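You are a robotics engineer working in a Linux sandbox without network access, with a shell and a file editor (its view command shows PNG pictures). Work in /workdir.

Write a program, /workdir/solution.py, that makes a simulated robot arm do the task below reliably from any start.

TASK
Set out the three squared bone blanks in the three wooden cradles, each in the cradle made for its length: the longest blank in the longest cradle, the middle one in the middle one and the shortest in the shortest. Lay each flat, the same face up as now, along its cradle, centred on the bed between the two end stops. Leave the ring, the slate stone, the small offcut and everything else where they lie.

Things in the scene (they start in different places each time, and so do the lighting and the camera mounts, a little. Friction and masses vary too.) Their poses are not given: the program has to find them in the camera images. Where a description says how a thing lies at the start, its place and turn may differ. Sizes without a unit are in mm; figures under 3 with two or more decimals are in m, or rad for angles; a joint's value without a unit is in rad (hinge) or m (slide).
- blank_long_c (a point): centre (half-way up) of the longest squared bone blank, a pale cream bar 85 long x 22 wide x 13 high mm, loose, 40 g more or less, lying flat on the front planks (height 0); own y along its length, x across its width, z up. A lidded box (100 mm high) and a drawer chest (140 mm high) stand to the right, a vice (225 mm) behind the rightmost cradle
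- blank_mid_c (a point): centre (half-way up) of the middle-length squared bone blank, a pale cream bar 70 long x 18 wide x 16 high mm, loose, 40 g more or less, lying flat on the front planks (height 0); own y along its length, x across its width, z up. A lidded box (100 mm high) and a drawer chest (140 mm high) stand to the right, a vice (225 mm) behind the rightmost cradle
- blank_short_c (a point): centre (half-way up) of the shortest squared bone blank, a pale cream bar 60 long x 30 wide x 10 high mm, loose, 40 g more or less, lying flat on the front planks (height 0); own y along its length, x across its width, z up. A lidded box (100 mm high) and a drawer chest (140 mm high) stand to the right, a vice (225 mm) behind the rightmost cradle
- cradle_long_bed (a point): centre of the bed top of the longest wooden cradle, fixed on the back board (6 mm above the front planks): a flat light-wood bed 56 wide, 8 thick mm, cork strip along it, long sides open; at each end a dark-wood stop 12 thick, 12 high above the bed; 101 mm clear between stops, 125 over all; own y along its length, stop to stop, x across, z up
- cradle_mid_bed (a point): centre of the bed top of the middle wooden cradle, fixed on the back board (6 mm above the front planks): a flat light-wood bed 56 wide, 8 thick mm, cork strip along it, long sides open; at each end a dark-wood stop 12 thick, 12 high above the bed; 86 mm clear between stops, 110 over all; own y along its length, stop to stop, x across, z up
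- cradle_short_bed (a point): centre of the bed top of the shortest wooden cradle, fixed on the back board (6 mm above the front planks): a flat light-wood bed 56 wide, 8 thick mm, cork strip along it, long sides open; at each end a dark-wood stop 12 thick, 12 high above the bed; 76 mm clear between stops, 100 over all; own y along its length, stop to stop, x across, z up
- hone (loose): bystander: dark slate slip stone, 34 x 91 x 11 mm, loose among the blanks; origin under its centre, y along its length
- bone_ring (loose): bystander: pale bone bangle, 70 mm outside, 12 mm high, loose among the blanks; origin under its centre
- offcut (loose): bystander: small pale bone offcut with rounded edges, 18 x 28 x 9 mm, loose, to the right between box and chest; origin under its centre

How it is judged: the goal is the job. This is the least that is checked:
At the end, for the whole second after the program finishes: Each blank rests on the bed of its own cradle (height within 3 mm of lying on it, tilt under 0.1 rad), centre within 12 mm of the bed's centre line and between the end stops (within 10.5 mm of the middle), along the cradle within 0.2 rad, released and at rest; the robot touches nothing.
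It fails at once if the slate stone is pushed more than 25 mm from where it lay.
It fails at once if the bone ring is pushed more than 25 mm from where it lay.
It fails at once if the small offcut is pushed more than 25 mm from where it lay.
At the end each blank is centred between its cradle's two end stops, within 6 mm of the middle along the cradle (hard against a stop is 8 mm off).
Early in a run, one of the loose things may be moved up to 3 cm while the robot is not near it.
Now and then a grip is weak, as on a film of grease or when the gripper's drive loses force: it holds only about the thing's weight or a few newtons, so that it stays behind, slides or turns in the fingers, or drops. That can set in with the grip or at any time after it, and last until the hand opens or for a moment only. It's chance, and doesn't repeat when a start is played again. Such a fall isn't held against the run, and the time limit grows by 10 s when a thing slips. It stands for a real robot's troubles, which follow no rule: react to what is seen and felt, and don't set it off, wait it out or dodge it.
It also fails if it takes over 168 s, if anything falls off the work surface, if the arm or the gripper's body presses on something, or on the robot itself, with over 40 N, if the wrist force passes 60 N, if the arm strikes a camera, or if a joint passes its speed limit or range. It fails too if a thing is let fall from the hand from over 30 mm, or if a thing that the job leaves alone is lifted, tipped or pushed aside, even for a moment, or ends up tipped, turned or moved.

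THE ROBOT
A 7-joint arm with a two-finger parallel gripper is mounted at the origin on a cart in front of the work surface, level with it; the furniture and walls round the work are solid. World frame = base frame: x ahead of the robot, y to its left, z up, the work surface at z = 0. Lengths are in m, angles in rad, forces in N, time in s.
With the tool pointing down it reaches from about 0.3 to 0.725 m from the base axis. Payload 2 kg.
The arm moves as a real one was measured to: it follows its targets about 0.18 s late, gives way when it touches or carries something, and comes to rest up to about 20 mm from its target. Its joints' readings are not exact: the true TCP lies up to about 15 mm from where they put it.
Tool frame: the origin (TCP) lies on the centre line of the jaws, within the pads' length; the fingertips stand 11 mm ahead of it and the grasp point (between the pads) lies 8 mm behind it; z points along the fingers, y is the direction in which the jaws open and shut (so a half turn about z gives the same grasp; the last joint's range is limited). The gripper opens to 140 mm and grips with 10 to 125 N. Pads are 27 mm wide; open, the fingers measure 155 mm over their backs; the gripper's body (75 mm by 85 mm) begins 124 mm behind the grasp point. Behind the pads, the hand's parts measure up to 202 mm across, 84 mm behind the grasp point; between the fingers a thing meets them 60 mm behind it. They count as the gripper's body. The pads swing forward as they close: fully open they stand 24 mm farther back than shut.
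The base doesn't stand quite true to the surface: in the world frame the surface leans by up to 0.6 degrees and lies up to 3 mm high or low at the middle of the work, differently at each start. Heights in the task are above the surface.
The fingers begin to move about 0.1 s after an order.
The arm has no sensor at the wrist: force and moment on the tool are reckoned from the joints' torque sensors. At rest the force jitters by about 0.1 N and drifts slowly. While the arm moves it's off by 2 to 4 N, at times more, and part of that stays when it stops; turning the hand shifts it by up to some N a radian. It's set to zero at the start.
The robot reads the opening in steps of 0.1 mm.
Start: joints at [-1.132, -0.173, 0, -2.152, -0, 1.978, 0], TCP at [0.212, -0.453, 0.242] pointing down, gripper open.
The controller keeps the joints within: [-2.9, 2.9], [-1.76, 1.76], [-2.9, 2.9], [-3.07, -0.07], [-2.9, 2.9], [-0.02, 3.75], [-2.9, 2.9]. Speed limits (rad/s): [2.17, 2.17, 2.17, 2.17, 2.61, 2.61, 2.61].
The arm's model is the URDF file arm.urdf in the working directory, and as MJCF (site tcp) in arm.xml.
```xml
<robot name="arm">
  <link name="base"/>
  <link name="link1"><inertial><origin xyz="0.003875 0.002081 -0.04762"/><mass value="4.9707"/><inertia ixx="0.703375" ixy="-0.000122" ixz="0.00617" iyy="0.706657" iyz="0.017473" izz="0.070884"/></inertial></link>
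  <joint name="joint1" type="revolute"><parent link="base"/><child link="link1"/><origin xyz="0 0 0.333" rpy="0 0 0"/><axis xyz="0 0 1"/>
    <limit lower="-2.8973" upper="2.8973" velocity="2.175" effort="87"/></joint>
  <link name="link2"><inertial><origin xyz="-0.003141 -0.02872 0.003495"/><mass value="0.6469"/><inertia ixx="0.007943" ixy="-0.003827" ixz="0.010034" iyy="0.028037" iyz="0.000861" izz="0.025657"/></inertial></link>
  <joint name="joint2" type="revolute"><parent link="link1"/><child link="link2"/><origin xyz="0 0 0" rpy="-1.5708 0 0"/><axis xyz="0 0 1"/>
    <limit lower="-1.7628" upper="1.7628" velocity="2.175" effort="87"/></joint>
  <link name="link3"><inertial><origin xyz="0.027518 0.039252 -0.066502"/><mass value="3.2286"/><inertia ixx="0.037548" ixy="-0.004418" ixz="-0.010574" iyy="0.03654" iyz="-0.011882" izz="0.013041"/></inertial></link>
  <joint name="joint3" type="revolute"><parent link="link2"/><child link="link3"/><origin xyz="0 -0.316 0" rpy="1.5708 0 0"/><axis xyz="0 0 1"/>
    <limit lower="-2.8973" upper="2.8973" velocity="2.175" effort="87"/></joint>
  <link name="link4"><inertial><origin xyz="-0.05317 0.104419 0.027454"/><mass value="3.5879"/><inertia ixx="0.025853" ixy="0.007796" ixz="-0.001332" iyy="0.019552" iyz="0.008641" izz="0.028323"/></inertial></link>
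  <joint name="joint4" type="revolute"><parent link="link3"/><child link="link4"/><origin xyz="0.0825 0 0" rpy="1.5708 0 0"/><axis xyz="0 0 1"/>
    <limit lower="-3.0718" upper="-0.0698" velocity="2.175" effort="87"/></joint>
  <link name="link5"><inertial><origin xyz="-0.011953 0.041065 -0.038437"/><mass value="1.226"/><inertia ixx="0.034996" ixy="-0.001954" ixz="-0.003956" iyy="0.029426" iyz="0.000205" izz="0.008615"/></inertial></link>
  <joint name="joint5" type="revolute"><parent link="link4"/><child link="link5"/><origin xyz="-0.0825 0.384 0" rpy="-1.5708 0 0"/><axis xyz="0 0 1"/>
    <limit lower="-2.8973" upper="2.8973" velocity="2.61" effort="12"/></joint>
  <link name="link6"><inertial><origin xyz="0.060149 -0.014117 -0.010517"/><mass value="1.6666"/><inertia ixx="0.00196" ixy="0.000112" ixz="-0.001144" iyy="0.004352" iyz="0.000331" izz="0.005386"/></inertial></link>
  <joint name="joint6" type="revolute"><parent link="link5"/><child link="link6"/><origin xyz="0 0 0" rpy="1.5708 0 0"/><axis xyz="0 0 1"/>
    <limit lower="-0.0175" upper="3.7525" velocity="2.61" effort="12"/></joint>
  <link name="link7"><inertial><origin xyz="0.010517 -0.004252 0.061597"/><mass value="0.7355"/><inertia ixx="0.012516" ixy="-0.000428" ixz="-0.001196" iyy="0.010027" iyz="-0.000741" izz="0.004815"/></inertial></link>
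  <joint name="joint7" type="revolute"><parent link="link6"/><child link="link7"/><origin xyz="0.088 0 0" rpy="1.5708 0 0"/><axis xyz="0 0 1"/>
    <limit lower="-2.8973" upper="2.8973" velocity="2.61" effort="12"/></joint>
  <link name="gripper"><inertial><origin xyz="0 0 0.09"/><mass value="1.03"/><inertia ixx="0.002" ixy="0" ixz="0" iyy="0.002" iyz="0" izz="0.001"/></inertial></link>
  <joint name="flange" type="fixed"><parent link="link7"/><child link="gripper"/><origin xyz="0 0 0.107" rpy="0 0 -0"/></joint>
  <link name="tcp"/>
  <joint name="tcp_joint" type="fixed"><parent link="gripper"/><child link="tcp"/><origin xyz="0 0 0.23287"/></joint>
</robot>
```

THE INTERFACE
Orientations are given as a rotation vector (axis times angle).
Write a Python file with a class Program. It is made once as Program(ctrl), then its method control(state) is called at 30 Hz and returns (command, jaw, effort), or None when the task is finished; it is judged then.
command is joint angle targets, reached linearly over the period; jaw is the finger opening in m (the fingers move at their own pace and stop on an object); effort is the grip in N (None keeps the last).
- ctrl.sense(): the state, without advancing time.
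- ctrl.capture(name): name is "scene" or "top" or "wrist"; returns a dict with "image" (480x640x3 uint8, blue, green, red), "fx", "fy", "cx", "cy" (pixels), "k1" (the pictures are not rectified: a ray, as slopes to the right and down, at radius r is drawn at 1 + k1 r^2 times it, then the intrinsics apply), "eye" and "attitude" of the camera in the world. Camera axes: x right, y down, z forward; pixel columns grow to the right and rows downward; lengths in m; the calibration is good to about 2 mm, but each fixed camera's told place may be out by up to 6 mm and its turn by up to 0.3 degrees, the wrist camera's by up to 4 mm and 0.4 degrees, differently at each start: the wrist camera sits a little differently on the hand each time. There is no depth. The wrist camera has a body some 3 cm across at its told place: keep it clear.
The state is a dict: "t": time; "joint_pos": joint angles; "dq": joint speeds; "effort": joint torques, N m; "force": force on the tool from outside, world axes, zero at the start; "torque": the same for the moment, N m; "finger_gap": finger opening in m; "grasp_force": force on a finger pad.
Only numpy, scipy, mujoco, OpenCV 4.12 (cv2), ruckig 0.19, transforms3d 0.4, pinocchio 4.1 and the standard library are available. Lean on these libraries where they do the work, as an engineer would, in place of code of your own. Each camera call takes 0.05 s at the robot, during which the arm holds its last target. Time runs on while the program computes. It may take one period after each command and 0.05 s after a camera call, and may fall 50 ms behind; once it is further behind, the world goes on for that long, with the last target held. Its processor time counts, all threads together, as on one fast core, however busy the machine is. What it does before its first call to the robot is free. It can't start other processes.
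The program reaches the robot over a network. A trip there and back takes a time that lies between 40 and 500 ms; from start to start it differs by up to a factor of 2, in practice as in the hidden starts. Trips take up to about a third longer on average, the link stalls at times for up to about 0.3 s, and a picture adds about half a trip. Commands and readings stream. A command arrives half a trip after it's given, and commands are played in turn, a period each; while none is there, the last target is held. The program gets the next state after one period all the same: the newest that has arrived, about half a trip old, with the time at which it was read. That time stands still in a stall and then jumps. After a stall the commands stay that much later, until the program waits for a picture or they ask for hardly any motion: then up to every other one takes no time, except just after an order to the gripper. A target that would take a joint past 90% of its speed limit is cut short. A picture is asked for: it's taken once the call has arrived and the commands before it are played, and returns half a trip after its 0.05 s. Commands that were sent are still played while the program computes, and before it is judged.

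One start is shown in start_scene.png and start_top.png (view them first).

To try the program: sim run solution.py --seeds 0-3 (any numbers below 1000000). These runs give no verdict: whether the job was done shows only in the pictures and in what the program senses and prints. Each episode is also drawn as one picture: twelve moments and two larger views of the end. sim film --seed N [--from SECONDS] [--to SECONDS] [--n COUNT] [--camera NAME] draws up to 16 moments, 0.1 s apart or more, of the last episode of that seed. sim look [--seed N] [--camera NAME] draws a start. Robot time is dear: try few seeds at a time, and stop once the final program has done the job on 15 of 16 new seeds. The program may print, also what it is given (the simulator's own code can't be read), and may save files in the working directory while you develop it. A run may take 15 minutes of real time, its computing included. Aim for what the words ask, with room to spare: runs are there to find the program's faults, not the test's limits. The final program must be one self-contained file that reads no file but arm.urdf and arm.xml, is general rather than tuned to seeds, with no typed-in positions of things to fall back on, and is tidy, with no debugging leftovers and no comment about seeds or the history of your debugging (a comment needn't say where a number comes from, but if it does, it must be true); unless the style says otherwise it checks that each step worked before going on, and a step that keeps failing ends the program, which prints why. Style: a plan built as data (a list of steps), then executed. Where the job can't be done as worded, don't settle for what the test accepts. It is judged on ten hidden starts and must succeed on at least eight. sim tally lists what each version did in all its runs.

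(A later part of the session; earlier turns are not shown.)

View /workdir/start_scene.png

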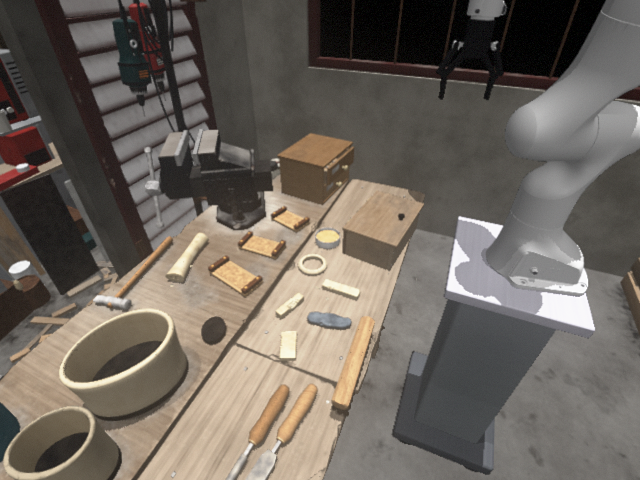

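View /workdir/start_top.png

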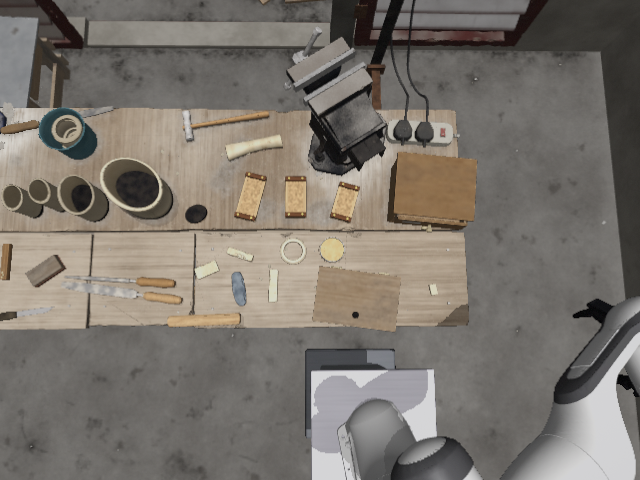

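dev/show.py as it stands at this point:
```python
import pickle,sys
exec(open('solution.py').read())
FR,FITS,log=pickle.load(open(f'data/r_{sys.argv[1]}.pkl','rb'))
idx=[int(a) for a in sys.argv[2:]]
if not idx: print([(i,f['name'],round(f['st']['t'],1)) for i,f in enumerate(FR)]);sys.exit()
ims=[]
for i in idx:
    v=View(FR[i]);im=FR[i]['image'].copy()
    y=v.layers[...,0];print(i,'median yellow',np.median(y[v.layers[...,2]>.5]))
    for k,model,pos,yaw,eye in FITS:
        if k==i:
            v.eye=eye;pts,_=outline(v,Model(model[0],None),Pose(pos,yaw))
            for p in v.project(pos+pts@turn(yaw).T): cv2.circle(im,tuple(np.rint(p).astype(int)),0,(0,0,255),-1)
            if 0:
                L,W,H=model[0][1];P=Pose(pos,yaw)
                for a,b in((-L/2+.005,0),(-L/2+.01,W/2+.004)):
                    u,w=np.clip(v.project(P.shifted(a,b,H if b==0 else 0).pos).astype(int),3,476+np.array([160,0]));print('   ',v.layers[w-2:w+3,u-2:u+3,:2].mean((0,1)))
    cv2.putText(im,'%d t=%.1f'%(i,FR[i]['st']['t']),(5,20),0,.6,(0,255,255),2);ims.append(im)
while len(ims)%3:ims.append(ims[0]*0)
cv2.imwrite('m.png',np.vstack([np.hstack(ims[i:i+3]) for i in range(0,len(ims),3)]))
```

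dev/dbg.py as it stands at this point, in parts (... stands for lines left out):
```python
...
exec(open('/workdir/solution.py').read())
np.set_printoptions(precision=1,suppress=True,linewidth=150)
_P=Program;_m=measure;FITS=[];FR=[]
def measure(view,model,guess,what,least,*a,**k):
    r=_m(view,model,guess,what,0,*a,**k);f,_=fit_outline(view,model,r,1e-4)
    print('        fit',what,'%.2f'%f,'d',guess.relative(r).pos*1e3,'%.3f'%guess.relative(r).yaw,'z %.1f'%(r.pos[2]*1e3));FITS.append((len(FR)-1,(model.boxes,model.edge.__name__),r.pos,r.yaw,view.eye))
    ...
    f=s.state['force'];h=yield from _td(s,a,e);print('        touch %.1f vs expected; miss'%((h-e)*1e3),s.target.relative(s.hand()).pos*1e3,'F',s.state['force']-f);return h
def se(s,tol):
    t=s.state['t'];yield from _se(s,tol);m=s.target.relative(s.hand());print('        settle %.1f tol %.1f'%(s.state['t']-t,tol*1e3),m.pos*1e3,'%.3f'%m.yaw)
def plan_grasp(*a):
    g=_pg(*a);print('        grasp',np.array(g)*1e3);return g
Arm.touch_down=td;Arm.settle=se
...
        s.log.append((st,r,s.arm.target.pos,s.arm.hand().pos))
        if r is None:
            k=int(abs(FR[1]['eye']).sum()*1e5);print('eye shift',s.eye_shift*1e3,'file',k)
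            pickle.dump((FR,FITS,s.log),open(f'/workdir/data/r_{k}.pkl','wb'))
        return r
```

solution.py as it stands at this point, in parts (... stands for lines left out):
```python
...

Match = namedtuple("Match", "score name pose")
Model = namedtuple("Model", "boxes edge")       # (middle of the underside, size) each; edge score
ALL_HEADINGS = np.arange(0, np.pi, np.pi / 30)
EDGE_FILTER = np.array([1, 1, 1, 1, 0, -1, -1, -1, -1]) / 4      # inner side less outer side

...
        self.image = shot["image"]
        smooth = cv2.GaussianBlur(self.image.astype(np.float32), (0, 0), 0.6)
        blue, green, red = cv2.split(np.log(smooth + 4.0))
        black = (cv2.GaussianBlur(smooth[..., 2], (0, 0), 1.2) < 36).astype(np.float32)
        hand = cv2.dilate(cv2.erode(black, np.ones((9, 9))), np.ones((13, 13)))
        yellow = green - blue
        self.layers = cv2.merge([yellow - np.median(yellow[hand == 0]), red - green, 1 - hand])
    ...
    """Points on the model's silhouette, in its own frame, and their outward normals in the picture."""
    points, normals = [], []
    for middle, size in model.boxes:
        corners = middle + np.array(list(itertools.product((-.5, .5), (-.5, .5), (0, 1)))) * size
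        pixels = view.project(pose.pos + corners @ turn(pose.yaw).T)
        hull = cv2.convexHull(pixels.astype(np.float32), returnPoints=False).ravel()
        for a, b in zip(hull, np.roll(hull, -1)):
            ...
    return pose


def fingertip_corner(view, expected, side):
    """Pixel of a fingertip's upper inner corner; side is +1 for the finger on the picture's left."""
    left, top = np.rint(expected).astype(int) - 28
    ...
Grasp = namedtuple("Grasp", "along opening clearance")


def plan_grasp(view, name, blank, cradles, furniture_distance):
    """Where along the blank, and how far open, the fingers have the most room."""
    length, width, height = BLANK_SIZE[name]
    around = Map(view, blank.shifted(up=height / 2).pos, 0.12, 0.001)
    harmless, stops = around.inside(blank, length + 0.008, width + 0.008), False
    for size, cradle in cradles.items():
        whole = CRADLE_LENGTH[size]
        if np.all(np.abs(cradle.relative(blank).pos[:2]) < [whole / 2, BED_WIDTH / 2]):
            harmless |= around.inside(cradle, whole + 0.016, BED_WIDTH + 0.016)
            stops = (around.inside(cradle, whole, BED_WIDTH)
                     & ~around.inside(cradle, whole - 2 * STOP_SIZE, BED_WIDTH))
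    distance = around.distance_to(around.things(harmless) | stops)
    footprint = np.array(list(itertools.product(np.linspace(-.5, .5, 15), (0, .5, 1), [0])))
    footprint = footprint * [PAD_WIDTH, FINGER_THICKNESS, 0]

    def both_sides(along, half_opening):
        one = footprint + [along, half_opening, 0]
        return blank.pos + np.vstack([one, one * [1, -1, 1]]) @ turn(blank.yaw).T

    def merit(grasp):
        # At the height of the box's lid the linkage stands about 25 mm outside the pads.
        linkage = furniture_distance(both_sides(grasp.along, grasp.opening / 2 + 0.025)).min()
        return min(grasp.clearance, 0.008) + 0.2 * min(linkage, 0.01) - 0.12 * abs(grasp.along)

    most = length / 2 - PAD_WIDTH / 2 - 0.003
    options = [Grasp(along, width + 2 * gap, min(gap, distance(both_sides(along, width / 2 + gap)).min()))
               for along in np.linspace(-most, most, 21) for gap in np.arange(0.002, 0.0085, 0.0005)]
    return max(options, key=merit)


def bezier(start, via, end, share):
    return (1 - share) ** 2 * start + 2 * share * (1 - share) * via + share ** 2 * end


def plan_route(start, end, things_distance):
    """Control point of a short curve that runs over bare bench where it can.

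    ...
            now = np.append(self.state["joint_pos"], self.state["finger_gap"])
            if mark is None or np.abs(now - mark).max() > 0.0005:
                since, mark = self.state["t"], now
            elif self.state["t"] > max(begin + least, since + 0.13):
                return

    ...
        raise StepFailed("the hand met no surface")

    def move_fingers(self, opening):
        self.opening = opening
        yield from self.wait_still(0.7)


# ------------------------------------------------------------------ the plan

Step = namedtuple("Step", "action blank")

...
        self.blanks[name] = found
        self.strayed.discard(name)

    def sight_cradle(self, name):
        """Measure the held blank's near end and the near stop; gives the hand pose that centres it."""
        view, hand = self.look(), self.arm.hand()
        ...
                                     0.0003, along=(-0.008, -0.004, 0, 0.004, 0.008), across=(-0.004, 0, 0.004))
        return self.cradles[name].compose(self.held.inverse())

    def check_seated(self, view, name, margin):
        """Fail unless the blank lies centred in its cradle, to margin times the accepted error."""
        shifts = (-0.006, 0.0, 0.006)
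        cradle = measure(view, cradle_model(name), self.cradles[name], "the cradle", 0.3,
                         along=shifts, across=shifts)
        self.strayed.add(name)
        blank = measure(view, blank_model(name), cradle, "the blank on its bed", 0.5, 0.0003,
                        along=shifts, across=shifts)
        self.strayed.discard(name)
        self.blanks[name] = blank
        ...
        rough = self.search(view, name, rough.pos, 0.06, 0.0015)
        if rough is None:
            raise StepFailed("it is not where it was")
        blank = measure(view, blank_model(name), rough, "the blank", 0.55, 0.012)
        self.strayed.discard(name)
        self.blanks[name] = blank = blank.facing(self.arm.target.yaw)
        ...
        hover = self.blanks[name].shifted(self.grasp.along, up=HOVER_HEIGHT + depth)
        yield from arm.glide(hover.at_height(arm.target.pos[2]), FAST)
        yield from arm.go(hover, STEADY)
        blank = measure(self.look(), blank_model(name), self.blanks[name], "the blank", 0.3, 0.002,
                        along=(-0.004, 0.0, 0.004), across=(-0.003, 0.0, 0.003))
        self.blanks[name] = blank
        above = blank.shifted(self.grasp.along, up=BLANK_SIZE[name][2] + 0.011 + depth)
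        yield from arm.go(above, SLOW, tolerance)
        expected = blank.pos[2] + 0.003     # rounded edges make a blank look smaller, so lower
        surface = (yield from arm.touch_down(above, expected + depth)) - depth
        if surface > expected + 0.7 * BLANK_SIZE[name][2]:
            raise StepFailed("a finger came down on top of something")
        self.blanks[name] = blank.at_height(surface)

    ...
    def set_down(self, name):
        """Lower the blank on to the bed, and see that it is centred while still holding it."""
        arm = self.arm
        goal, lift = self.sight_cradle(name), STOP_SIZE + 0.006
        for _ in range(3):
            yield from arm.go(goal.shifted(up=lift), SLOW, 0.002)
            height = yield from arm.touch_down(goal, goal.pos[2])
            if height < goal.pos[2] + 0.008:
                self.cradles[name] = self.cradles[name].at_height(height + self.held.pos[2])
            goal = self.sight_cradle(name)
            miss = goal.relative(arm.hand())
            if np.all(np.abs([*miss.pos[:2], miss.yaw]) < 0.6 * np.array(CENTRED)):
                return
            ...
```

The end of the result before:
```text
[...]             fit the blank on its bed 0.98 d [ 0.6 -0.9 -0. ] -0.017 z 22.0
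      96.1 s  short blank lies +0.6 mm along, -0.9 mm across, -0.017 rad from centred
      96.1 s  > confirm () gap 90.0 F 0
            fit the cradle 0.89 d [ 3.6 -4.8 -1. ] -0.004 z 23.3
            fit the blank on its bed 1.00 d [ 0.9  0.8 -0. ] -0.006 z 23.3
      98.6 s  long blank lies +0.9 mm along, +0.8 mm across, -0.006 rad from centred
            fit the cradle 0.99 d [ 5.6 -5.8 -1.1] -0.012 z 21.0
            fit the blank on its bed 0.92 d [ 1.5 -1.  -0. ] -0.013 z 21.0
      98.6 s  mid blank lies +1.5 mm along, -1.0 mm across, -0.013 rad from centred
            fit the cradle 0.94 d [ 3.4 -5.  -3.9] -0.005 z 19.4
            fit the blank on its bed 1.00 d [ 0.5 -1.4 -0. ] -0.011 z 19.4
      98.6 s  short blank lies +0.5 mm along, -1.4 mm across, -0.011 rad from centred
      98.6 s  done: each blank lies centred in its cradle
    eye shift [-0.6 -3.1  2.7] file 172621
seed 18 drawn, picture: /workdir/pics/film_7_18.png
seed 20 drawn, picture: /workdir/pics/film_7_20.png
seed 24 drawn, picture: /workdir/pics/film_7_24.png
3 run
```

```bash
cd /workdir; cat > dev/shr.py <<'E'
import pickle,sys
exec(open('solution.py').read())
np.set_printoptions(precision=2,suppress=True,linewidth=170)
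D=[pickle.load(open(f'data/r_{k}.pkl','rb'))[:2] for k in (174263,179508,172621)]
touch=[[1.1,4.5,5.4],[0,3.4,2.8],[2.1,3.6,2.8]]
def sh(b,dl,dw,dh): return [(m,np.array(s)-np.array([dl,dw,dh])*1e-3) for m,s in b]
H=[];S=[];W=[]
for (FR,FITS),tt in zip(D,touch):
    n=0
    for i,(k,model,pos,yaw,eye) in enumerate(FITS):
        v=View(FR[k]);v.eye=eye
        if model[1]=='bone_edge' and .25<eye[2]<.3 and pos[2]<.012: H.append((v,model[0],Pose(pos,yaw),pos[2]+.003+tt[n]*1e-3));n+=1
        if model[1]=='stop_edge' and len(model[0])==1 and eye[2]<.255: S.append((v,model[0],Pose(pos,yaw),pos[2]))
        if model[1]=='bone_edge' and .012<pos[2]<.03 and eye[2]>.3: W.append((v,model[0],Pose(pos,yaw),pos[2]))
for name,X,e,opts in (('hover',H,bone_edge,[(0,0,0),(1,0,0),(1,.5,0),(1,.5,1),(.5,.5,1),(0,0,2),(1.4,.6,0),(1,1,1)]),('seated',W,bone_edge,[(0,0,0),(1,.5,1)]),('stop',S,stop_edge,[(0,0,0),(0,1,0),(.5,1,.5),(0,0,1),(0,.5,1),(.5,.5,1)])):
  for o in opts:
    r=[fit_outline(v,Model(sh(b,*o),e),p,.008) for v,b,p,z in X]
    r2=[fit_outline(v,Model(sh(b,*o),e),p.at_height(z),.0003)[0] for v,b,p,z in X]
    print(name,o,'dz',np.array([x[1].pos[2]-y[3] for x,y in zip(r,X)])*1e3,'free %.2f tight %.2f min %.2f'%(np.mean([x[0] for x in r]),np.mean(r2),min(r2)))
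E
python dev/shr.py; python dev/show.py 174263 2 3 5 7 8 11 12 13 19
```

View /workdir/m.png

```text
hover (0, 0, 0) dz [-3.73 -2.95 -5.77] free 0.95 tight 0.87 min 0.72
hover (1, 0, 0) dz [-2.18 -1.15 -4.65] free 0.91 tight 0.92 min 0.85
hover (1, 0.5, 0) dz [-0.45  0.1  -2.35] free 0.94 tight 0.94 min 0.86
hover (1, 0.5, 1) dz [ 0.77  1.2  -1.29] free 0.93 tight 0.94 min 0.85
hover (0.5, 0.5, 1) dz [-0.24  0.38 -2.08] free 0.92 tight 0.92 min 0.86
hover (0, 0, 2) dz [-1.52 -0.74 -3.86] free 0.92 tight 0.92 min 0.81
hover (1.4, 0.6, 0) dz [ 0.67  1.14 -1.39] free 0.94 tight 0.94 min 0.85
hover (1, 1, 1) dz [2.15 2.51 0.25] free 0.94 tight 0.95 min 0.91
seated (0, 0, 0) dz [-2.71 -6.25 -4.76 -5.   -5.69 -7.02 -2.3  -4.49 -2.51 -4.35 -2.97 -6.4  -2.03 -3.34 -4.06 -1.85 -6.65 -6.34] free 0.99 tight 0.98 min 0.92
seated (1, 0.5, 1) dz [ 2.5  -0.95  1.03 -1.09 -1.5  -2.63  2.88  1.28  2.98  1.28  1.51 -0.24  3.23  1.89  1.59  2.51 -3.26  0.17] free 1.00 tight 0.99 min 0.93
stop (0, 0, 0) dz [-7.33 -7.61 -8.62 -7.28 -8.62 -7.09 -7.91 -8.01 -6.96 -7.07 -7.05] free 1.00 tight 0.66 min 0.45
stop (0, 1, 0) dz [-4.69 -4.78 -5.88 -4.4  -5.37 -4.69 -5.14 -5.54 -4.25 -4.67 -4.66] free 0.99 tight 0.91 min 0.76
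stop (0.5, 1, 0.5) dz [-2.17 -3.03 -3.72 -2.03 -3.77 -2.45 -3.44 -3.18 -1.96 -2.14 -2.35] free 1.00 tight 1.00 min 0.99
stop (0, 0, 1) dz [-6.34 -6.75 -7.68 -6.29 -7.62 -6.08 -7.06 -6.94 -6.1  -6.16 -6.03] free 1.00 tight 0.83 min 0.69
stop (0, 0.5, 1) dz [-5.41 -5.06 -6.14 -4.86 -6.17 -5.24 -5.6  -5.74 -4.6  -4.56 -4.5 ] free 1.00 tight 0.95 min 0.83
stop (0.5, 0.5, 1) dz [-3.27 -3.66 -5.38 -3.34 -4.49 -3.92 -4.14 -4.28 -2.59 -2.97 -2.9 ] free 1.00 tight 1.00 min 0.96
2 median yellow 0.0
3 median yellow 0.0
5 median yellow 0.0
7 median yellow 0.0
8 median yellow 0.0
11 median yellow 0.0
12 median yellow 0.0
13 median yellow 0.0
19 median yellow 0.0
```

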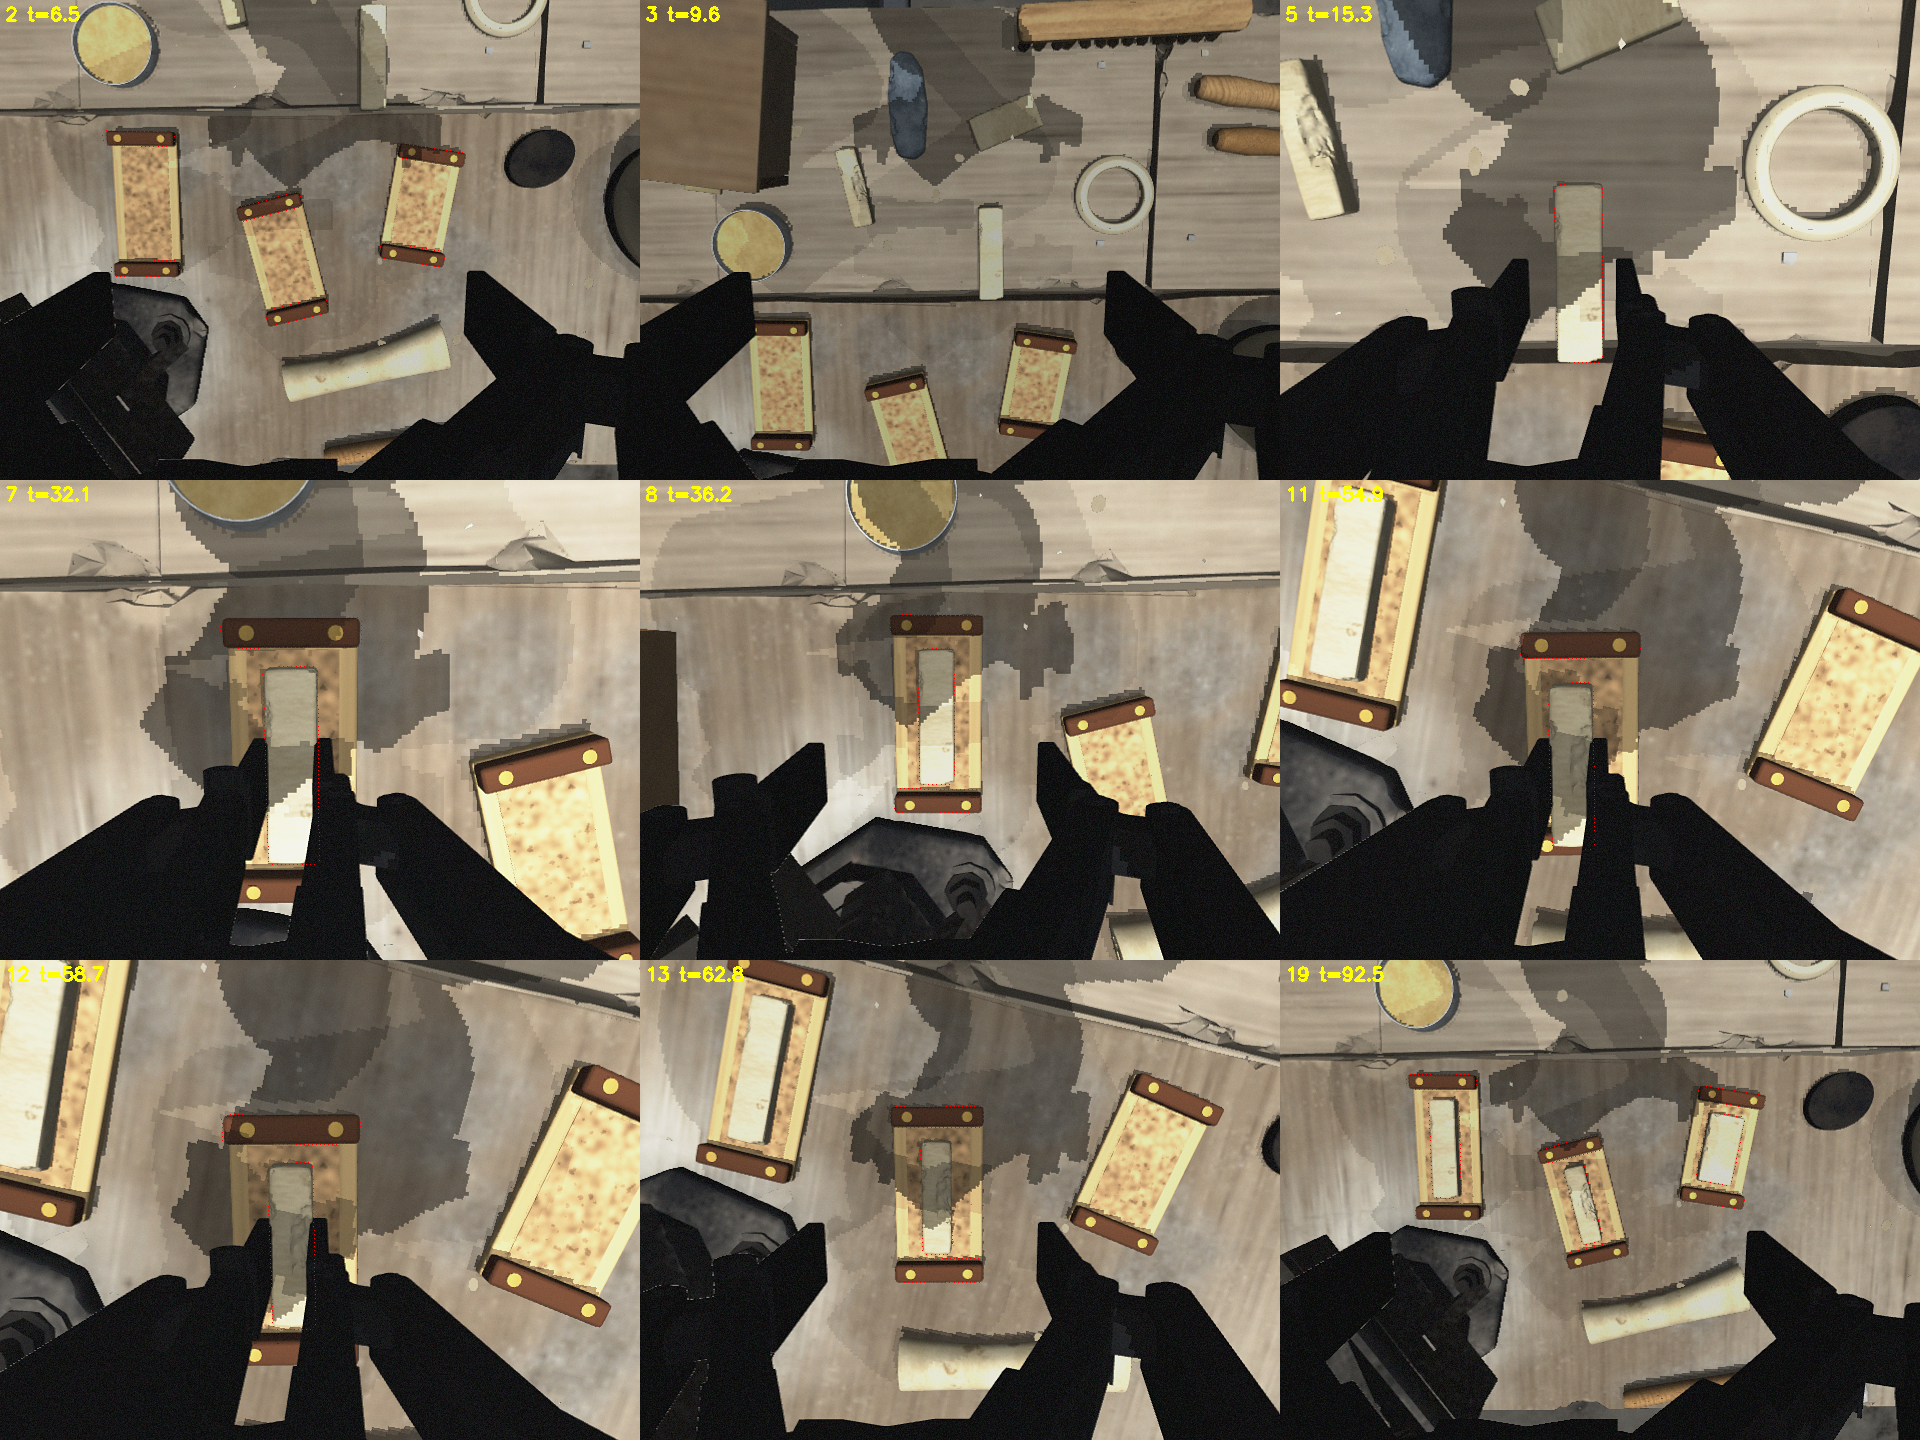

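```bash
cd /workdir; python - <<'E'
exec(open('dev/ed.py').read())
rep('''(0, 1)))) * size
''','''(0, 1)))) * size
''')
rep("        corners = middle + np.array(list(itertools.product((-.5, .5), (-.5, .5), (0, 1)))) * size\n","        corners = middle + UNIT_BOX * np.subtract(size, ROUNDING)\n")
rep("ALL_HEADINGS = ","UNIT_BOX = np.array(list(itertools.product((-0.5, 0.5), (-0.5, 0.5), (0, 1))))\nROUNDING = 0.0008           # rounded edges make things look this much smaller\nALL_HEADINGS = ")
rep('''        black = (cv2.GaussianBlur(smooth[..., 2], (0, 0), 1.2) < 36).astype(np.float32)
''','''        smooth = cv2.GaussianBlur(smooth, (0, 0), 1.2)
        black = ((smooth[..., 2] < 36) & (smooth[..., 2] - smooth[..., 0] < 10)).astype(np.float32)
''')
rep('''        expected = blank.pos[2] + 0.003     # rounded edges make a blank look smaller, so lower
        surface = (yield from arm.touch_down(above, expected + depth)) - depth
        if surface > expected + 0.7 * BLANK_SIZE[name][2]:
''','''        surface = (yield from arm.touch_down(above, blank.pos[2] + depth)) - depth
        if surface > blank.pos[2] + 0.75 * BLANK_SIZE[name][2]:
''')
rep("BLANK_SIZE[name][2] + 0.011 + depth","BLANK_SIZE[name][2] + 0.008 + depth")
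between("    def sight_cradle","    def check_seated",'''    def sight_cradle(self, name, doubt):
        """Measure the held blank and the near stop; gives the hand pose that centres the blank."""
        view, hand = self.look(), self.arm.hand()
        blank = measure(view, blank_model(name), hand.compose(self.held), "the held blank", 0.3,
                        KNOWN_HEIGHT, along=0.012)
        self.held = self.held.shifted(hand.compose(self.held).relative(blank).pos[0])
        self.cradles[name] = measure(view, cradle_model(name, [-1]), self.cradles[name], "the stop", 0.5,
                                     KNOWN_HEIGHT, along=doubt, across=doubt)
        return self.cradles[name].compose(self.held.inverse())

''')
between("def measure(view","def fingertip_corner",'''def measure(view, model, guess, what, least_found, height_doubt=0.01, along=0.0, across=0.0):
    """The best outline fit, from a guess that may be out by so much along and across."""
    spacing = 9 * np.linalg.norm(guess.pos - view.eye) / view.focal[0]
    starts = itertools.product(*(np.linspace(-doubt, doubt, 2 * round(doubt / spacing) + 1)
                                 if doubt > spacing / 2 else [0.0] for doubt in (along, across)))
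    found, pose = max((fit_outline(view, model, guess.shifted(*shift), height_doubt) for shift in starts),
                      key=lambda fit: fit[0])
    if found < least_found:
        raise StepFailed(f"only {found:.0%} of the outline of {what} shows")
    return pose


''')
rep("ALL_HEADINGS = ","KNOWN_HEIGHT = 0.0003       # doubt in a height that a fit is to keep\nALL_HEADINGS = ")
rep('''        shifts = (-0.006, 0.0, 0.006)
        cradle = measure(view, cradle_model(name), self.cradles[name], "the cradle", 0.3,
                         along=shifts, across=shifts)
''','''        cradle = measure(view, cradle_model(name), self.cradles[name], "the cradle", 0.5,
                         along=0.007, across=0.007)
''')
rep('''0.5, 0.0003,
                        along=shifts, across=shifts)''','''0.7, KNOWN_HEIGHT,
                        along=0.006, across=0.006)''')
rep('''"the blank", 0.55, 0.012)''','''"the blank", 0.5, along=0.003)''')
rep('''"the blank", 0.3, 0.002,
                        along=(-0.004, 0.0, 0.004), across=(-0.003, 0.0, 0.003))''','''"the blank", 0.4, 0.002,
                        along=0.004, across=0.004)''')
rep("goal, lift = self.sight_cradle(name), ","goal, lift = self.sight_cradle(name, 0.010), ")
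rep("goal = self.sight_cradle(name)\n","goal = self.sight_cradle(name, 0.004)\n")
rep('''        self.opening = opening
        yield from self.wait_still(0.7)
''','''        self.opening = opening
        begin = self.state
        while abs(self.state["finger_gap"] - begin["finger_gap"]) < 0.001 and self.state["t"] < begin["t"] + 1.5:
            yield from self.tick()
        yield from self.wait_still(0.35)
''')
rep("since + 0.13","since + 0.16")
between("def plan_grasp","def bezier",'''def plan_grasp(view, name, blank, cradles, furniture_distance):
    """Where along the blank, and how far open, the fingers have the most room."""
    length, width, height = BLANK_SIZE[name]
    around = Map(view, blank.shifted(up=height / 2).pos, 0.12, 0.001)
    harmless = around.inside(blank, length + 0.008, width + 0.008)
    stops, beds = np.zeros_like(harmless), np.zeros_like(harmless)
    for size, cradle in cradles.items():
        whole = CRADLE_LENGTH[size]
        outside = around.inside(cradle, whole, BED_WIDTH)
        harmless |= around.inside(cradle, whole + 0.02, BED_WIDTH + 0.02)
        stops |= outside & ~around.inside(cradle, whole - 2 * STOP_SIZE, BED_WIDTH)
        if abs(cradle.relative(blank).pos[1]) > BED_WIDTH / 2:
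            beds |= outside
    obstacle_distance = around.distance_to(around.things(harmless) | stops)
    bed_distance = around.distance_to(beds)
    footprint = np.array(list(itertools.product(np.linspace(-0.5, 0.5, 15), (0, 0.5, 1), [0])))
    footprint = footprint * [PAD_WIDTH, FINGER_THICKNESS, 0]

    def room(distance, along, opening):
        finger = footprint + [along, opening / 2, 0]
        return distance(blank.pos + np.vstack([finger, finger * [1, -1, 1]]) @ turn(blank.yaw).T).min()

    def merit(grasp):
        # At the height of the box's lid the linkage stands about 25 mm outside the fingers.
        lesser = (min(room(furniture_distance, grasp.along, grasp.opening + 0.05), 0.01)
                  + min(room(bed_distance, grasp.along, grasp.opening), 0.004))
        return grasp.clearance + 0.3 * lesser - 0.12 * abs(grasp.along)

    most = length / 2 - PAD_WIDTH / 2 - 0.003
    options = [Grasp(along, width + 2 * gap, min(gap, room(obstacle_distance, along, width + 2 * gap)))
               for along in np.linspace(-most, most, 21) for gap in np.linspace(0.002, 0.008, 13)]
    return max(options, key=merit)


''')
save()
E
cat > dev/drop.py <<'E'
exec(open('/workdir/dev/dbg.py').read())
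_D=Program
class Program(_D):
    """Recovery test: the jaws twitch open once per run-phase chosen below."""
    def __init__(s,c):
        super().__init__(c);s.phase=None;s.n=0;s.twitch=0;s.todo=None
        for n in ('lift','carry','set_down','release','find'):
            def w(*a,n=n,f=getattr(s,n)):
                s.phase=(n,a[0]);s.n=0;return f(*a)
            setattr(s,n,w)
    def control(s,st):
        r=super().control(st);s.n+=1
        if s.todo is None and len(FR)>1:
            g=np.random.default_rng(int(abs(FR[1]['eye']).sum()*1e5))
            s.todo={('carry','mid'):int(g.integers(35,65)),[('lift','long'),('carry','short'),('carry','long')][g.integers(3)]:int(g.integers(8,60))}
            print(s.todo)
        if r is not None and s.todo and s.todo.get(s.phase,1e9)<=s.n:
            del s.todo[s.phase];s.twitch=5;s.say('TWITCH %s'%(s.arm.target.pos*1e3))
        if r is not None and s.twitch:
            s.twitch-=1;return r[0],BLANK_SIZE[s.phase[1]][1]+.002,r[2]
        return r
E
sim run dev/drop.py --seeds 31-33 > o.txt; grep -v settle o.txt
```

```text
seed 31: ran (152.55 s, 4.15 s of it while the program computed)
  peaks (forces smoothed over 0.04 s; joint_speed as a share of its limit): {'wrist_N': 10.62, 'joint_speed': 0.74}
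  printed:
       0.0 s  > calibrate () gap 140.1 F 0
       0.0 s  > survey () gap 140.1 F 0
       0.8 s  > measure_cradles () gap 140.1 F 0
    {('carry', 'mid'): 52, ('carry', 'long'): 42}
            fit the long cradle 0.99 d [-2.3  1.  11.9] 0.018 z 25.9
            fit the mid cradle 1.00 d [-0.1 -0.6 10.2] 0.052 z 24.2
            fit the short cradle 1.00 d [-0.6  0.1  9.2] 0.004 z 23.2
       6.0 s  > measure_blanks () gap 140.1 F 0
       8.8 s  > find ('long',) gap 140.1 F 0
            fit the blank 0.97 d [-2.3 -0.1  9.3] 0.050 z 9.3
            grasp [ 0. 38.  8.]
      11.7 s  > straddle ('long',) gap 90.0 F 0
            fit the blank 0.96 d [-0.4  1.6  0.3] 0.004 z 9.6
            touch -1.4 vs expected; miss [-0.3 -1.6  4.6] F [-2.2 -1.4  4.3]
      17.7 s  > grip ('long',) gap 38.0 F 2
      21.5 s  > lift ('long',) gap 19.5 F 41
      23.4 s  > carry ('long',) gap 19.5 F 41
      24.8 s  TWITCH [489.1 435.3  69.7]
      25.4 s  carry long failed: it slipped out of the fingers
      27.6 s  > find ('long',) gap 0.0 F 0
            fit the blank 1.00 d [ 0.4  0.5 -0.9] 0.041 z 10.9
            grasp [ 0. 38.  8.]
      32.7 s  > straddle ('long',) gap 90.0 F 0
            fit the blank 0.95 d [-0.6  1.5 -0.4] -0.000 z 10.5
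            touch -1.6 vs expected; miss [-0.  -0.3  4.4] F [-4.1  0.5  4.7]
      38.6 s  > grip ('long',) gap 38.0 F 2
      41.6 s  > lift ('long',) gap 19.5 F 41
      43.8 s  > carry ('long',) gap 19.5 F 41
      48.5 s  > set_down ('long',) gap 19.5 F 41
            fit the held blank 0.68 d [-1.1 -0.   0. ] -0.009 z 56.8
            fit the stop 1.00 d [-3.3  2.2 -0. ] 0.005 z 25.8
            touch -2.9 vs expected; miss [ 0.  -0.3  9.1] F [-2.2 -0.4  6.4]
            fit the held blank 0.66 d [0.  0.1 0. ] -0.002 z 23.0
            fit the stop 1.00 d [-0.4  0.7 -0. ] 0.002 z 22.9
      55.5 s  > release ('long',) gap 19.5 F 42
      57.4 s  > inspect ('long',) gap 38.0 F 0
            fit the cradle 0.98 d [ 1.5 -1.5  2.1] -0.004 z 24.9
            fit the blank on its bed 0.97 d [ 0.3 -0.7 -0. ] 0.005 z 24.9
      59.5 s  long blank lies +0.3 mm along, -0.7 mm across, +0.005 rad from centred
      59.5 s  > find ('mid',) gap 90.0 F 0
            fit the blank 0.99 d [-1.1 -0.   4. ] -0.003 z 4.0
            grasp [ 0. 34.  8.]
      62.3 s  > straddle ('mid',) gap 90.0 F 0
            fit the blank 0.98 d [-0.1  1.8  0.6] 0.002 z 4.6
            touch 1.7 vs expected; miss [-0.1 -0.3  7.7] F [ 0.4 -0.7  9.2]
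      68.2 s  > grip ('mid',) gap 34.1 F 4
      71.4 s  > lift ('mid',) gap 15.7 F 41
      73.3 s  > carry ('mid',) gap 15.7 F 41
      75.1 s  TWITCH [599.3 294.7  68.8]
      75.7 s  carry mid failed: it slipped out of the fingers
      77.9 s  > find ('mid',) gap 0.0 F 0
            fit the blank 0.85 d [-1.4  1.3 -3.1] -0.046 z 7.1
            grasp [ 0. 34.  8.]
      82.4 s  > straddle ('mid',) gap 90.0 F 0
            fit the blank 0.60 d [-1.1  1.  -0.8] 0.003 z 6.3
            touch 8.5 vs expected; miss [ 0.1 -0.5 14.5] F [-3.4 -2.7  8. ]
      88.3 s  > grip ('mid',) gap 34.1 F 4
      92.3 s  grip mid failed: the fingers closed to 16.3 mm with 42 N
      94.1 s  > find ('mid',) gap 34.1 F 0
            fit the blank 0.95 d [ 0.   1.  -5.9] -0.054 z 8.8
            grasp [ 0. 22.  0.]
      95.4 s  find mid failed: there is no room for the fingers
      96.1 s  > find ('short',) gap 90.0 F 0
            fit the blank 1.00 d [ 1.6 -0.2  6.6] 0.037 z 6.6
            grasp [ 0. 46.  8.]
      98.5 s  > straddle ('short',) gap 90.0 F 0
            fit the blank 1.00 d [-2.5 -1.   0.4] 0.010 z 7.1
            touch 1.2 vs expected; miss [ 1.6 -1.3  7.2] F [ 1.  -3.6  7.4]
     104.3 s  > grip ('short',) gap 45.9 F 3
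     108.2 s  > lift ('short',) gap 27.5 F 41
     110.2 s  > carry ('short',) gap 27.5 F 41
     115.7 s  > set_down ('short',) gap 27.5 F 41
            fit the held blank 0.64 d [-1.3  0.1 -0.1] -0.007 z 54.3
            fit the stop 1.00 d [-5.5  1.6 -0. ] 0.008 z 23.2
            touch -0.9 vs expected; miss [0.5 0.6 5.1] F [-0.1  0.5  0.9]
            fit the held blank 0.59 d [0.2 0.2 0. ] -0.005 z 22.3
            fit the stop 0.99 d [-0.4  0.7 -0.1] 0.002 z 22.3
     119.8 s  > release ('short',) gap 27.5 F 41
     121.7 s  > inspect ('short',) gap 45.9 F 0
            fit the cradle 1.00 d [ 1.2 -1.9  0.7] -0.004 z 22.9
            fit the blank on its bed 1.00 d [ 0.8  0.3 -0. ] -0.002 z 22.9
     123.8 s  short blank lies +0.8 mm along, +0.3 mm across, -0.002 rad from centred
     123.8 s  > find ('mid',) gap 90.0 F 0
            fit the blank 0.90 d [-1.4  1.5 -1.9] -0.055 z 6.9
            grasp [ 0. 34.  8.]
     126.3 s  > straddle ('mid',) gap 90.0 F 0
            fit the blank 0.57 d [-1.1  0.8 -0.6] 0.003 z 6.4
            touch 8.4 vs expected; miss [-0.9  1.6 14.4] F [-4.6 -2.1  9.8]
     132.0 s  > grip ('mid',) gap 34.1 F 4
     136.2 s  grip mid failed: the fingers closed to 16.3 mm with 42 N
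     138.0 s  > find ('mid',) gap 34.1 F 0
            fit the blank 0.99 d [-0.9  0.6 -4.8] -0.062 z 9.9
            grasp [ 0. 34.  8.]
     139.3 s  > straddle ('mid',) gap 90.0 F 0
            fit the blank 0.76 d [-0.7  0.9 -0.7] 0.005 z 9.3
            touch 5.5 vs expected; miss [ 0.3 -1.  11.5] F [-1.5 -1.6  9. ]
     145.1 s  > grip ('mid',) gap 34.1 F 4
     149.2 s  grip mid failed: the fingers closed to 16.1 mm with 11 N
     151.0 s  stopping after 5 failures, the last: the fingers closed to 16.1 mm with 11 N
    eye shift [-3.3  1.6  1.8] file 174255
seed 32: stopped at 168.01 s: out of time (168.01 s, 4.3 s of it while the program computed)
  peaks (forces smoothed over 0.04 s; joint_speed as a share of its limit): {'wrist_N': 12.38, 'joint_speed': 0.62}
  printed:
       0.0 s  > calibrate () gap 140.1 F 0
       0.0 s  > survey () gap 140.1 F 0
       1.0 s  > measure_cradles () gap 140.1 F 0
    {('carry', 'mid'): 35, ('carry', 'short'): 28}
            fit the long cradle 0.99 d [-1.8  0.8 11.2] -0.044 z 25.2
            fit the mid cradle 1.00 d [-2.2 -0.7  9.6] 0.030 z 23.6
            fit the short cradle 1.00 d [-1.4 -0.3  8.5] 0.048 z 22.5
       6.3 s  > measure_blanks () gap 140.1 F 0
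       9.3 s  > find ('long',) gap 140.1 F 0
            fit the blank 0.98 d [ 1.  -0.8  7.4] 0.007 z 7.4
            grasp [ 0. 38.  8.]
      12.4 s  > straddle ('long',) gap 90.0 F 0
            fit the blank 0.95 d [-2.2 -0.1 -0.5] 0.001 z 6.9
            touch -0.6 vs expected; miss [ 0.9 -1.2  5.4] F [-3.1 -1.6  6.6]
      18.5 s  > grip ('long',) gap 38.0 F 4
      21.9 s  > lift ('long',) gap 19.5 F 41
      23.9 s  > carry ('long',) gap 19.5 F 41
      27.7 s  > set_down ('long',) gap 19.5 F 41
            fit the held blank 0.69 d [-0.7  0.   0. ] -0.012 z 56.0
            fit the stop 1.00 d [-3.3  3.5 -0. ] 0.006 z 25.2
            touch -2.3 vs expected; miss [ 0.5 -0.   9.7] F [-2.3  1.8  6.7]
            fit the held blank 0.67 d [-0.   0.1  0. ] -0.010 z 22.8
            fit the stop 1.00 d [-0.5  0.8 -0. ] 0.001 z 22.8
      35.0 s  > release ('long',) gap 19.5 F 42
      37.0 s  > inspect ('long',) gap 38.0 F 0
            fit the cradle 1.00 d [ 1.7 -2.2  1.5] -0.002 z 24.3
            fit the blank on its bed 1.00 d [ 0.8 -0.8 -0. ] -0.003 z 24.3
      39.2 s  long blank lies +0.8 mm along, -0.8 mm across, -0.003 rad from centred
      39.2 s  > find ('mid',) gap 90.0 F 0
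            fit the blank 1.00 d [ 2.6 -0.4  6.3] -0.008 z 6.3
            grasp [ 0. 34.  8.]
      42.3 s  > straddle ('mid',) gap 90.0 F 0
            fit the blank 1.00 d [-2.4  0.8  0.5] -0.002 z 6.7
            touch 0.9 vs expected; miss [ 0.6 -1.3  6.9] F [-3.  -2.8  5.7]
      48.3 s  > grip ('mid',) gap 34.1 F 3
      51.5 s  > lift ('mid',) gap 15.7 F 42
      53.4 s  > carry ('mid',) gap 15.6 F 43
      54.6 s  TWITCH [565.3 408.3  67.6]
      55.3 s  carry mid failed: it slipped out of the fingers
      57.4 s  > find ('mid',) gap 0.0 F 0
            fit the blank 1.00 d [0.8 0.  5.2] -0.017 z 14.8
            grasp [ 0. 34.  8.]
      62.6 s  > straddle ('mid',) gap 90.0 F 0
            fit the blank 0.99 d [-1.7  1.3 -0.3] -0.002 z 14.4
            touch 0.0 vs expected; miss [-0.1 -0.3  6. ] F [-1.4 -4.3  3.6]
      68.6 s  > grip ('mid',) gap 34.1 F 2
      70.7 s  > lift ('mid',) gap 15.6 F 43
      72.7 s  > carry ('mid',) gap 15.6 F 43
      75.2 s  > set_down ('mid',) gap 15.6 F 43
            fit the held blank 0.64 d [ 0.   0.1 -0. ] -0.008 z 54.2
            fit the stop 1.00 d [-2.3  5.3 -0. ] 0.003 z 23.6
            touch -1.8 vs expected; miss [-0.1  0.5  4.2] F [-2.   1.8  5.1]
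            fit the held blank 0.64 d [-0.   0.1 -0. ] -0.006 z 21.7
            fit the stop 1.00 d [-0.5  0.9 -0. ] 0.002 z 21.7
      80.4 s  > release ('mid',) gap 15.6 F 43
      82.5 s  > inspect ('mid',) gap 34.1 F 0
            fit the cradle 1.00 d [ 1.9 -2.   2.3] -0.005 z 24.0
            fit the blank on its bed 1.00 d [-0.1 -0.2 -0. ] -0.008 z 24.0
      84.6 s  mid blank lies -0.1 mm along, -0.2 mm across, -0.008 rad from centred
      84.6 s  > find ('short',) gap 90.0 F 0
            fit the blank 1.00 d [-1.  -0.1  3.9] -0.030 z 3.9
            grasp [ 0. 46.  8.]
      87.6 s  > straddle ('short',) gap 90.0 F 0
            fit the blank 1.00 d [-1.2  2.3  0.5] 0.002 z 4.4
            touch 1.4 vs expected; miss [ 0.  -0.4  7.4] F [-1.9 -3.2  8.7]
      93.6 s  > grip ('short',) gap 46.1 F 4
      97.1 s  > lift ('short',) gap 27.5 F 41
      99.1 s  > carry ('short',) gap 27.5 F 41
     100.0 s  TWITCH [444.3 271.4  67.7]
     100.7 s  carry short failed: it slipped out of the fingers
     102.7 s  > find ('short',) gap 0.0 F 0
            fit the blank 0.98 d [ 0.   0.3 -2.4] 0.035 z 6.2
            grasp [-10.8  35.    2.5]
     107.9 s  > straddle ('short',) gap 90.0 F 0
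            fit the blank 0.84 d [-1.6  2.1 -0.4] 0.000 z 5.7
            touch 0.6 vs expected; miss [-0.  -0.4  6.6] F [-2.7 -2.5  4.6]
     114.3 s  > grip ('short',) gap 35.0 F 3
     117.4 s  > lift ('short',) gap 27.5 F 41
     119.3 s  > carry ('short',) gap 27.5 F 41
     123.5 s  > set_down ('short',) gap 28.2 F 29
            fit the held blank 0.59 d [-2. -0. -0.] -0.010 z 54.0
            fit the stop 1.00 d [-5.2  4.7 -0. ] 0.010 z 22.5
            touch -2.6 vs expected; miss [2.4 0.6 9.4] F [-1.2  1.1  4.6]
            fit the held blank 0.60 d [ 0.1 -0.   0. ] -0.007 z 19.9
            fit the stop 1.00 d [-0.   1.1 -0. ] 0.003 z 19.9
            touch 0.1 vs expected; miss [1.9 0.4 6.1] F [0.4 1.5 4.6]
            fit the held blank 0.60 d [ 0.  -0.1  0. ] -0.009 z 20.0
            fit the stop 1.00 d [ 0. -0. -0.] -0.001 z 20.0
            touch 0.0 vs expected; miss [2.  0.4 6. ] F [1.5 0.2 4.1]
            fit the held blank 0.59 d [ 0.  -0.1  0. ] -0.010 z 20.0
            fit the stop 1.00 d [-0.  -0.1 -0. ] -0.003 z 20.0
     139.0 s  set_down short failed: it will not come down centred
     139.8 s  > lift ('short',) gap 28.4 F 27
     141.5 s  > carry ('short',) gap 28.2 F 28
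            touch 0.0 vs expected; miss [2.  0.5 6. ] F [ 0.9 -1.5  3.7]
     144.3 s  > release ('short',) gap 28.2 F 30
     147.1 s  > find ('short',) gap 45.9 F 0
            fit the blank 1.00 d [-3.5 -0.1 14.1] 0.048 z 20.1
            grasp [ 0. 46.  8.]
     152.0 s  > straddle ('short',) gap 90.0 F 0
            fit the blank 1.00 d [-0.7  1.9  0.4] 0.003 z 20.4
            touch 1.7 vs expected; miss [0.5 0.4 7.7] F [-0.9 -0.9  6.8]
     158.1 s  > grip ('short',) gap 46.1 F 3
     161.3 s  > lift ('short',) gap 27.5 F 42
     163.0 s  > carry ('short',) gap 27.5 F 42
     164.3 s  > set_down ('short',) gap 27.5 F 42
            fit the held blank 0.63 d [-2.5  0.2 -0. ] -0.002 z 50.4
            fit the stop 1.00 d [ 0.4 -0.9 -0. ] -0.000 z 20.0
seed 33: ran (108.27 s, 3.73 s of it while the program computed)
  peaks (forces smoothed over 0.04 s; joint_speed as a share of its limit): {'wrist_N': 10.71, 'joint_speed': 0.62}
  printed:
       0.0 s  > calibrate () gap 140.1 F 0
       0.0 s  > survey () gap 140.1 F 0
       0.8 s  > measure_cradles () gap 140.1 F 0
    {('carry', 'mid'): 42, ('carry', 'short'): 43}
            fit the long cradle 1.00 d [-0.2  0.6  5.7] -0.005 z 19.7
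            fit the mid cradle 0.94 d [-1.   0.1  5.9] 0.032 z 19.9
            fit the short cradle 0.85 d [-1.6  0.6  4.3] -0.043 z 18.3
       5.7 s  > measure_blanks () gap 140.1 F 0
       8.6 s  > find ('long',) gap 140.1 F 0
            fit the blank 1.00 d [ 1.4 -0.3  5.2] 0.040 z 5.2
            grasp [-13.  38.   8.]
      11.3 s  > straddle ('long',) gap 90.0 F 0
            fit the blank 1.00 d [-2.5  1.2  0.3] 0.001 z 5.6
            touch -1.0 vs expected; miss [ 0.5 -1.   5. ] F [-1.7 -3.5  5.4]
      17.2 s  > grip ('long',) gap 38.0 F 4
      20.1 s  > lift ('long',) gap 19.5 F 41
      21.9 s  > carry ('long',) gap 19.5 F 41
      25.6 s  > set_down ('long',) gap 19.5 F 41
            fit the held blank 0.60 d [-1. -0. -0.] -0.007 z 50.7
            fit the stop 1.00 d [-1.9  4.9 -0. ] 0.005 z 19.7
            touch -1.8 vs expected; miss [0.4 0.1 4.2] F [-1.2  0.8  3.1]
            fit the held blank 0.62 d [-0. -0. -0.] -0.005 z 17.9
            fit the stop 1.00 d [-0.2  0.9 -0. ] 0.002 z 17.9
      30.4 s  > release ('long',) gap 19.5 F 42
      32.2 s  > inspect ('long',) gap 38.0 F 0
            fit the cradle 1.00 d [ 1.2 -2.5  1.3] -0.004 z 19.2
            fit the blank on its bed 1.00 d [ 0.4 -0.7 -0. ] 0.006 z 19.2
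      34.2 s  long blank lies +0.4 mm along, -0.7 mm across, +0.006 rad from centred
      34.2 s  > find ('mid',) gap 90.0 F 0
            fit the blank 1.00 d [ 1.1 -0.2  4.6] 0.031 z 4.6
            grasp [ 0. 34.  8.]
      36.9 s  > straddle ('mid',) gap 90.0 F 0
            fit the blank 1.00 d [-2.1  0.8 -0.7] 0.002 z 3.9
            touch 0.5 vs expected; miss [ 0.5 -1.   6.5] F [-3.3 -2.4  7.4]
      42.8 s  > grip ('mid',) gap 34.1 F 4
      45.9 s  > lift ('mid',) gap 15.6 F 42
      47.9 s  > carry ('mid',) gap 15.6 F 42
      49.2 s  TWITCH [472.6 280.7  64.3]
      49.8 s  carry mid failed: it slipped out of the fingers
      51.9 s  > find ('mid',) gap 0.0 F 0
            fit the blank 0.95 d [ 0.  -0.4 -6.4] -0.009 z -0.5
            grasp [ 0. 22.  0.]
      56.6 s  find mid failed: there is no room for the fingers
      57.2 s  > find ('short',) gap 90.0 F 0
            fit the blank 1.00 d [-0.2 -0.4  4. ] -0.034 z 4.0
            grasp [ 0. 46.  8.]
      59.5 s  > straddle ('short',) gap 90.0 F 0
            fit the blank 1.00 d [-1.8  1.5  0.1] 0.001 z 4.0
            touch 0.7 vs expected; miss [ 0.4 -0.4  6.7] F [-1.3 -0.1  4.9]
      65.2 s  > grip ('short',) gap 46.1 F 3
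      68.4 s  > lift ('short',) gap 27.5 F 42
      70.2 s  > carry ('short',) gap 27.5 F 42
      71.6 s  TWITCH [578.5 398.3  62.4]
      72.2 s  carry short failed: it slipped out of the fingers
      74.2 s  > find ('short',) gap 0.0 F 0
            fit the blank 1.00 d [-1.   0.3  7.1] 0.007 z 11.4
            grasp [ 0.  37.   3.5]
      78.6 s  > straddle ('short',) gap 90.0 F 0
            fit the blank 1.00 d [-1.5  1.5 -0.2] 0.002 z 11.2
            touch -0.5 vs expected; miss [-0.2 -0.1  5.5] F [-1.5  0.7  1.8]
      85.1 s  > grip ('short',) gap 37.0 F 2
      87.0 s  > lift ('short',) gap 27.5 F 41
      88.7 s  > carry ('short',) gap 27.5 F 41
      90.9 s  > set_down ('short',) gap 27.5 F 41
            fit the held blank 0.65 d [0.5 0.1 0. ] -0.008 z 48.4
            fit the stop 1.00 d [-0.8  5.2 -0. ] 0.004 z 18.3
            touch -1.2 vs expected; miss [0.2 0.1 4.8] F [0.4 1.1 2.4]
            fit the held blank 0.66 d [-0.1  0.1  0. ] -0.005 z 17.1
            fit the stop 1.00 d [-0.2  0.8  0. ] 0.003 z 17.1
      95.7 s  > release ('short',) gap 27.5 F 42
      97.6 s  > inspect ('short',) gap 45.9 F 0
            fit the cradle 0.99 d [ 1.6 -2.2  1.6] -0.004 z 18.8
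            fit the blank on its bed 1.00 d [ 0.2 -0.6 -0. ] -0.004 z 18.7
      99.5 s  short blank lies +0.2 mm along, -0.6 mm across, -0.004 rad from centred
      99.5 s  > find ('mid',) gap 90.0 F 0
            fit the blank 0.99 d [-0.9 -0.  -3. ] -0.012 z -3.5
            grasp [ 0. 22.  0.]
     102.0 s  find mid failed: there is no room for the fingers
     102.7 s  > find ('mid',) gap 90.0 F 0
            fit the blank 0.75 d [ 2.6 -0.7 -1.8] -0.011 z -5.3
            grasp [ 0. 22.  0.]
     104.1 s  find mid failed: there is no room for the fingers
     104.8 s  > find ('mid',) gap 90.0 F 0
            fit the blank 0.88 d [ 0.3  0.  -0. ] -0.012 z -5.4
            grasp [ 0. 22.  0.]
     106.0 s  find mid failed: there is no room for the fingers
     106.7 s  stopping after 5 failures, the last: there is no room for the fingers
    eye shift [0.  3.7 1.4] file 177563
seed 31 drawn, picture: /workdir/pics/film_10_31.png
seed 32 drawn, picture: /workdir/pics/film_10_32.png
seed 33 drawn, picture: /workdir/pics/film_10_33.png
3 run
```

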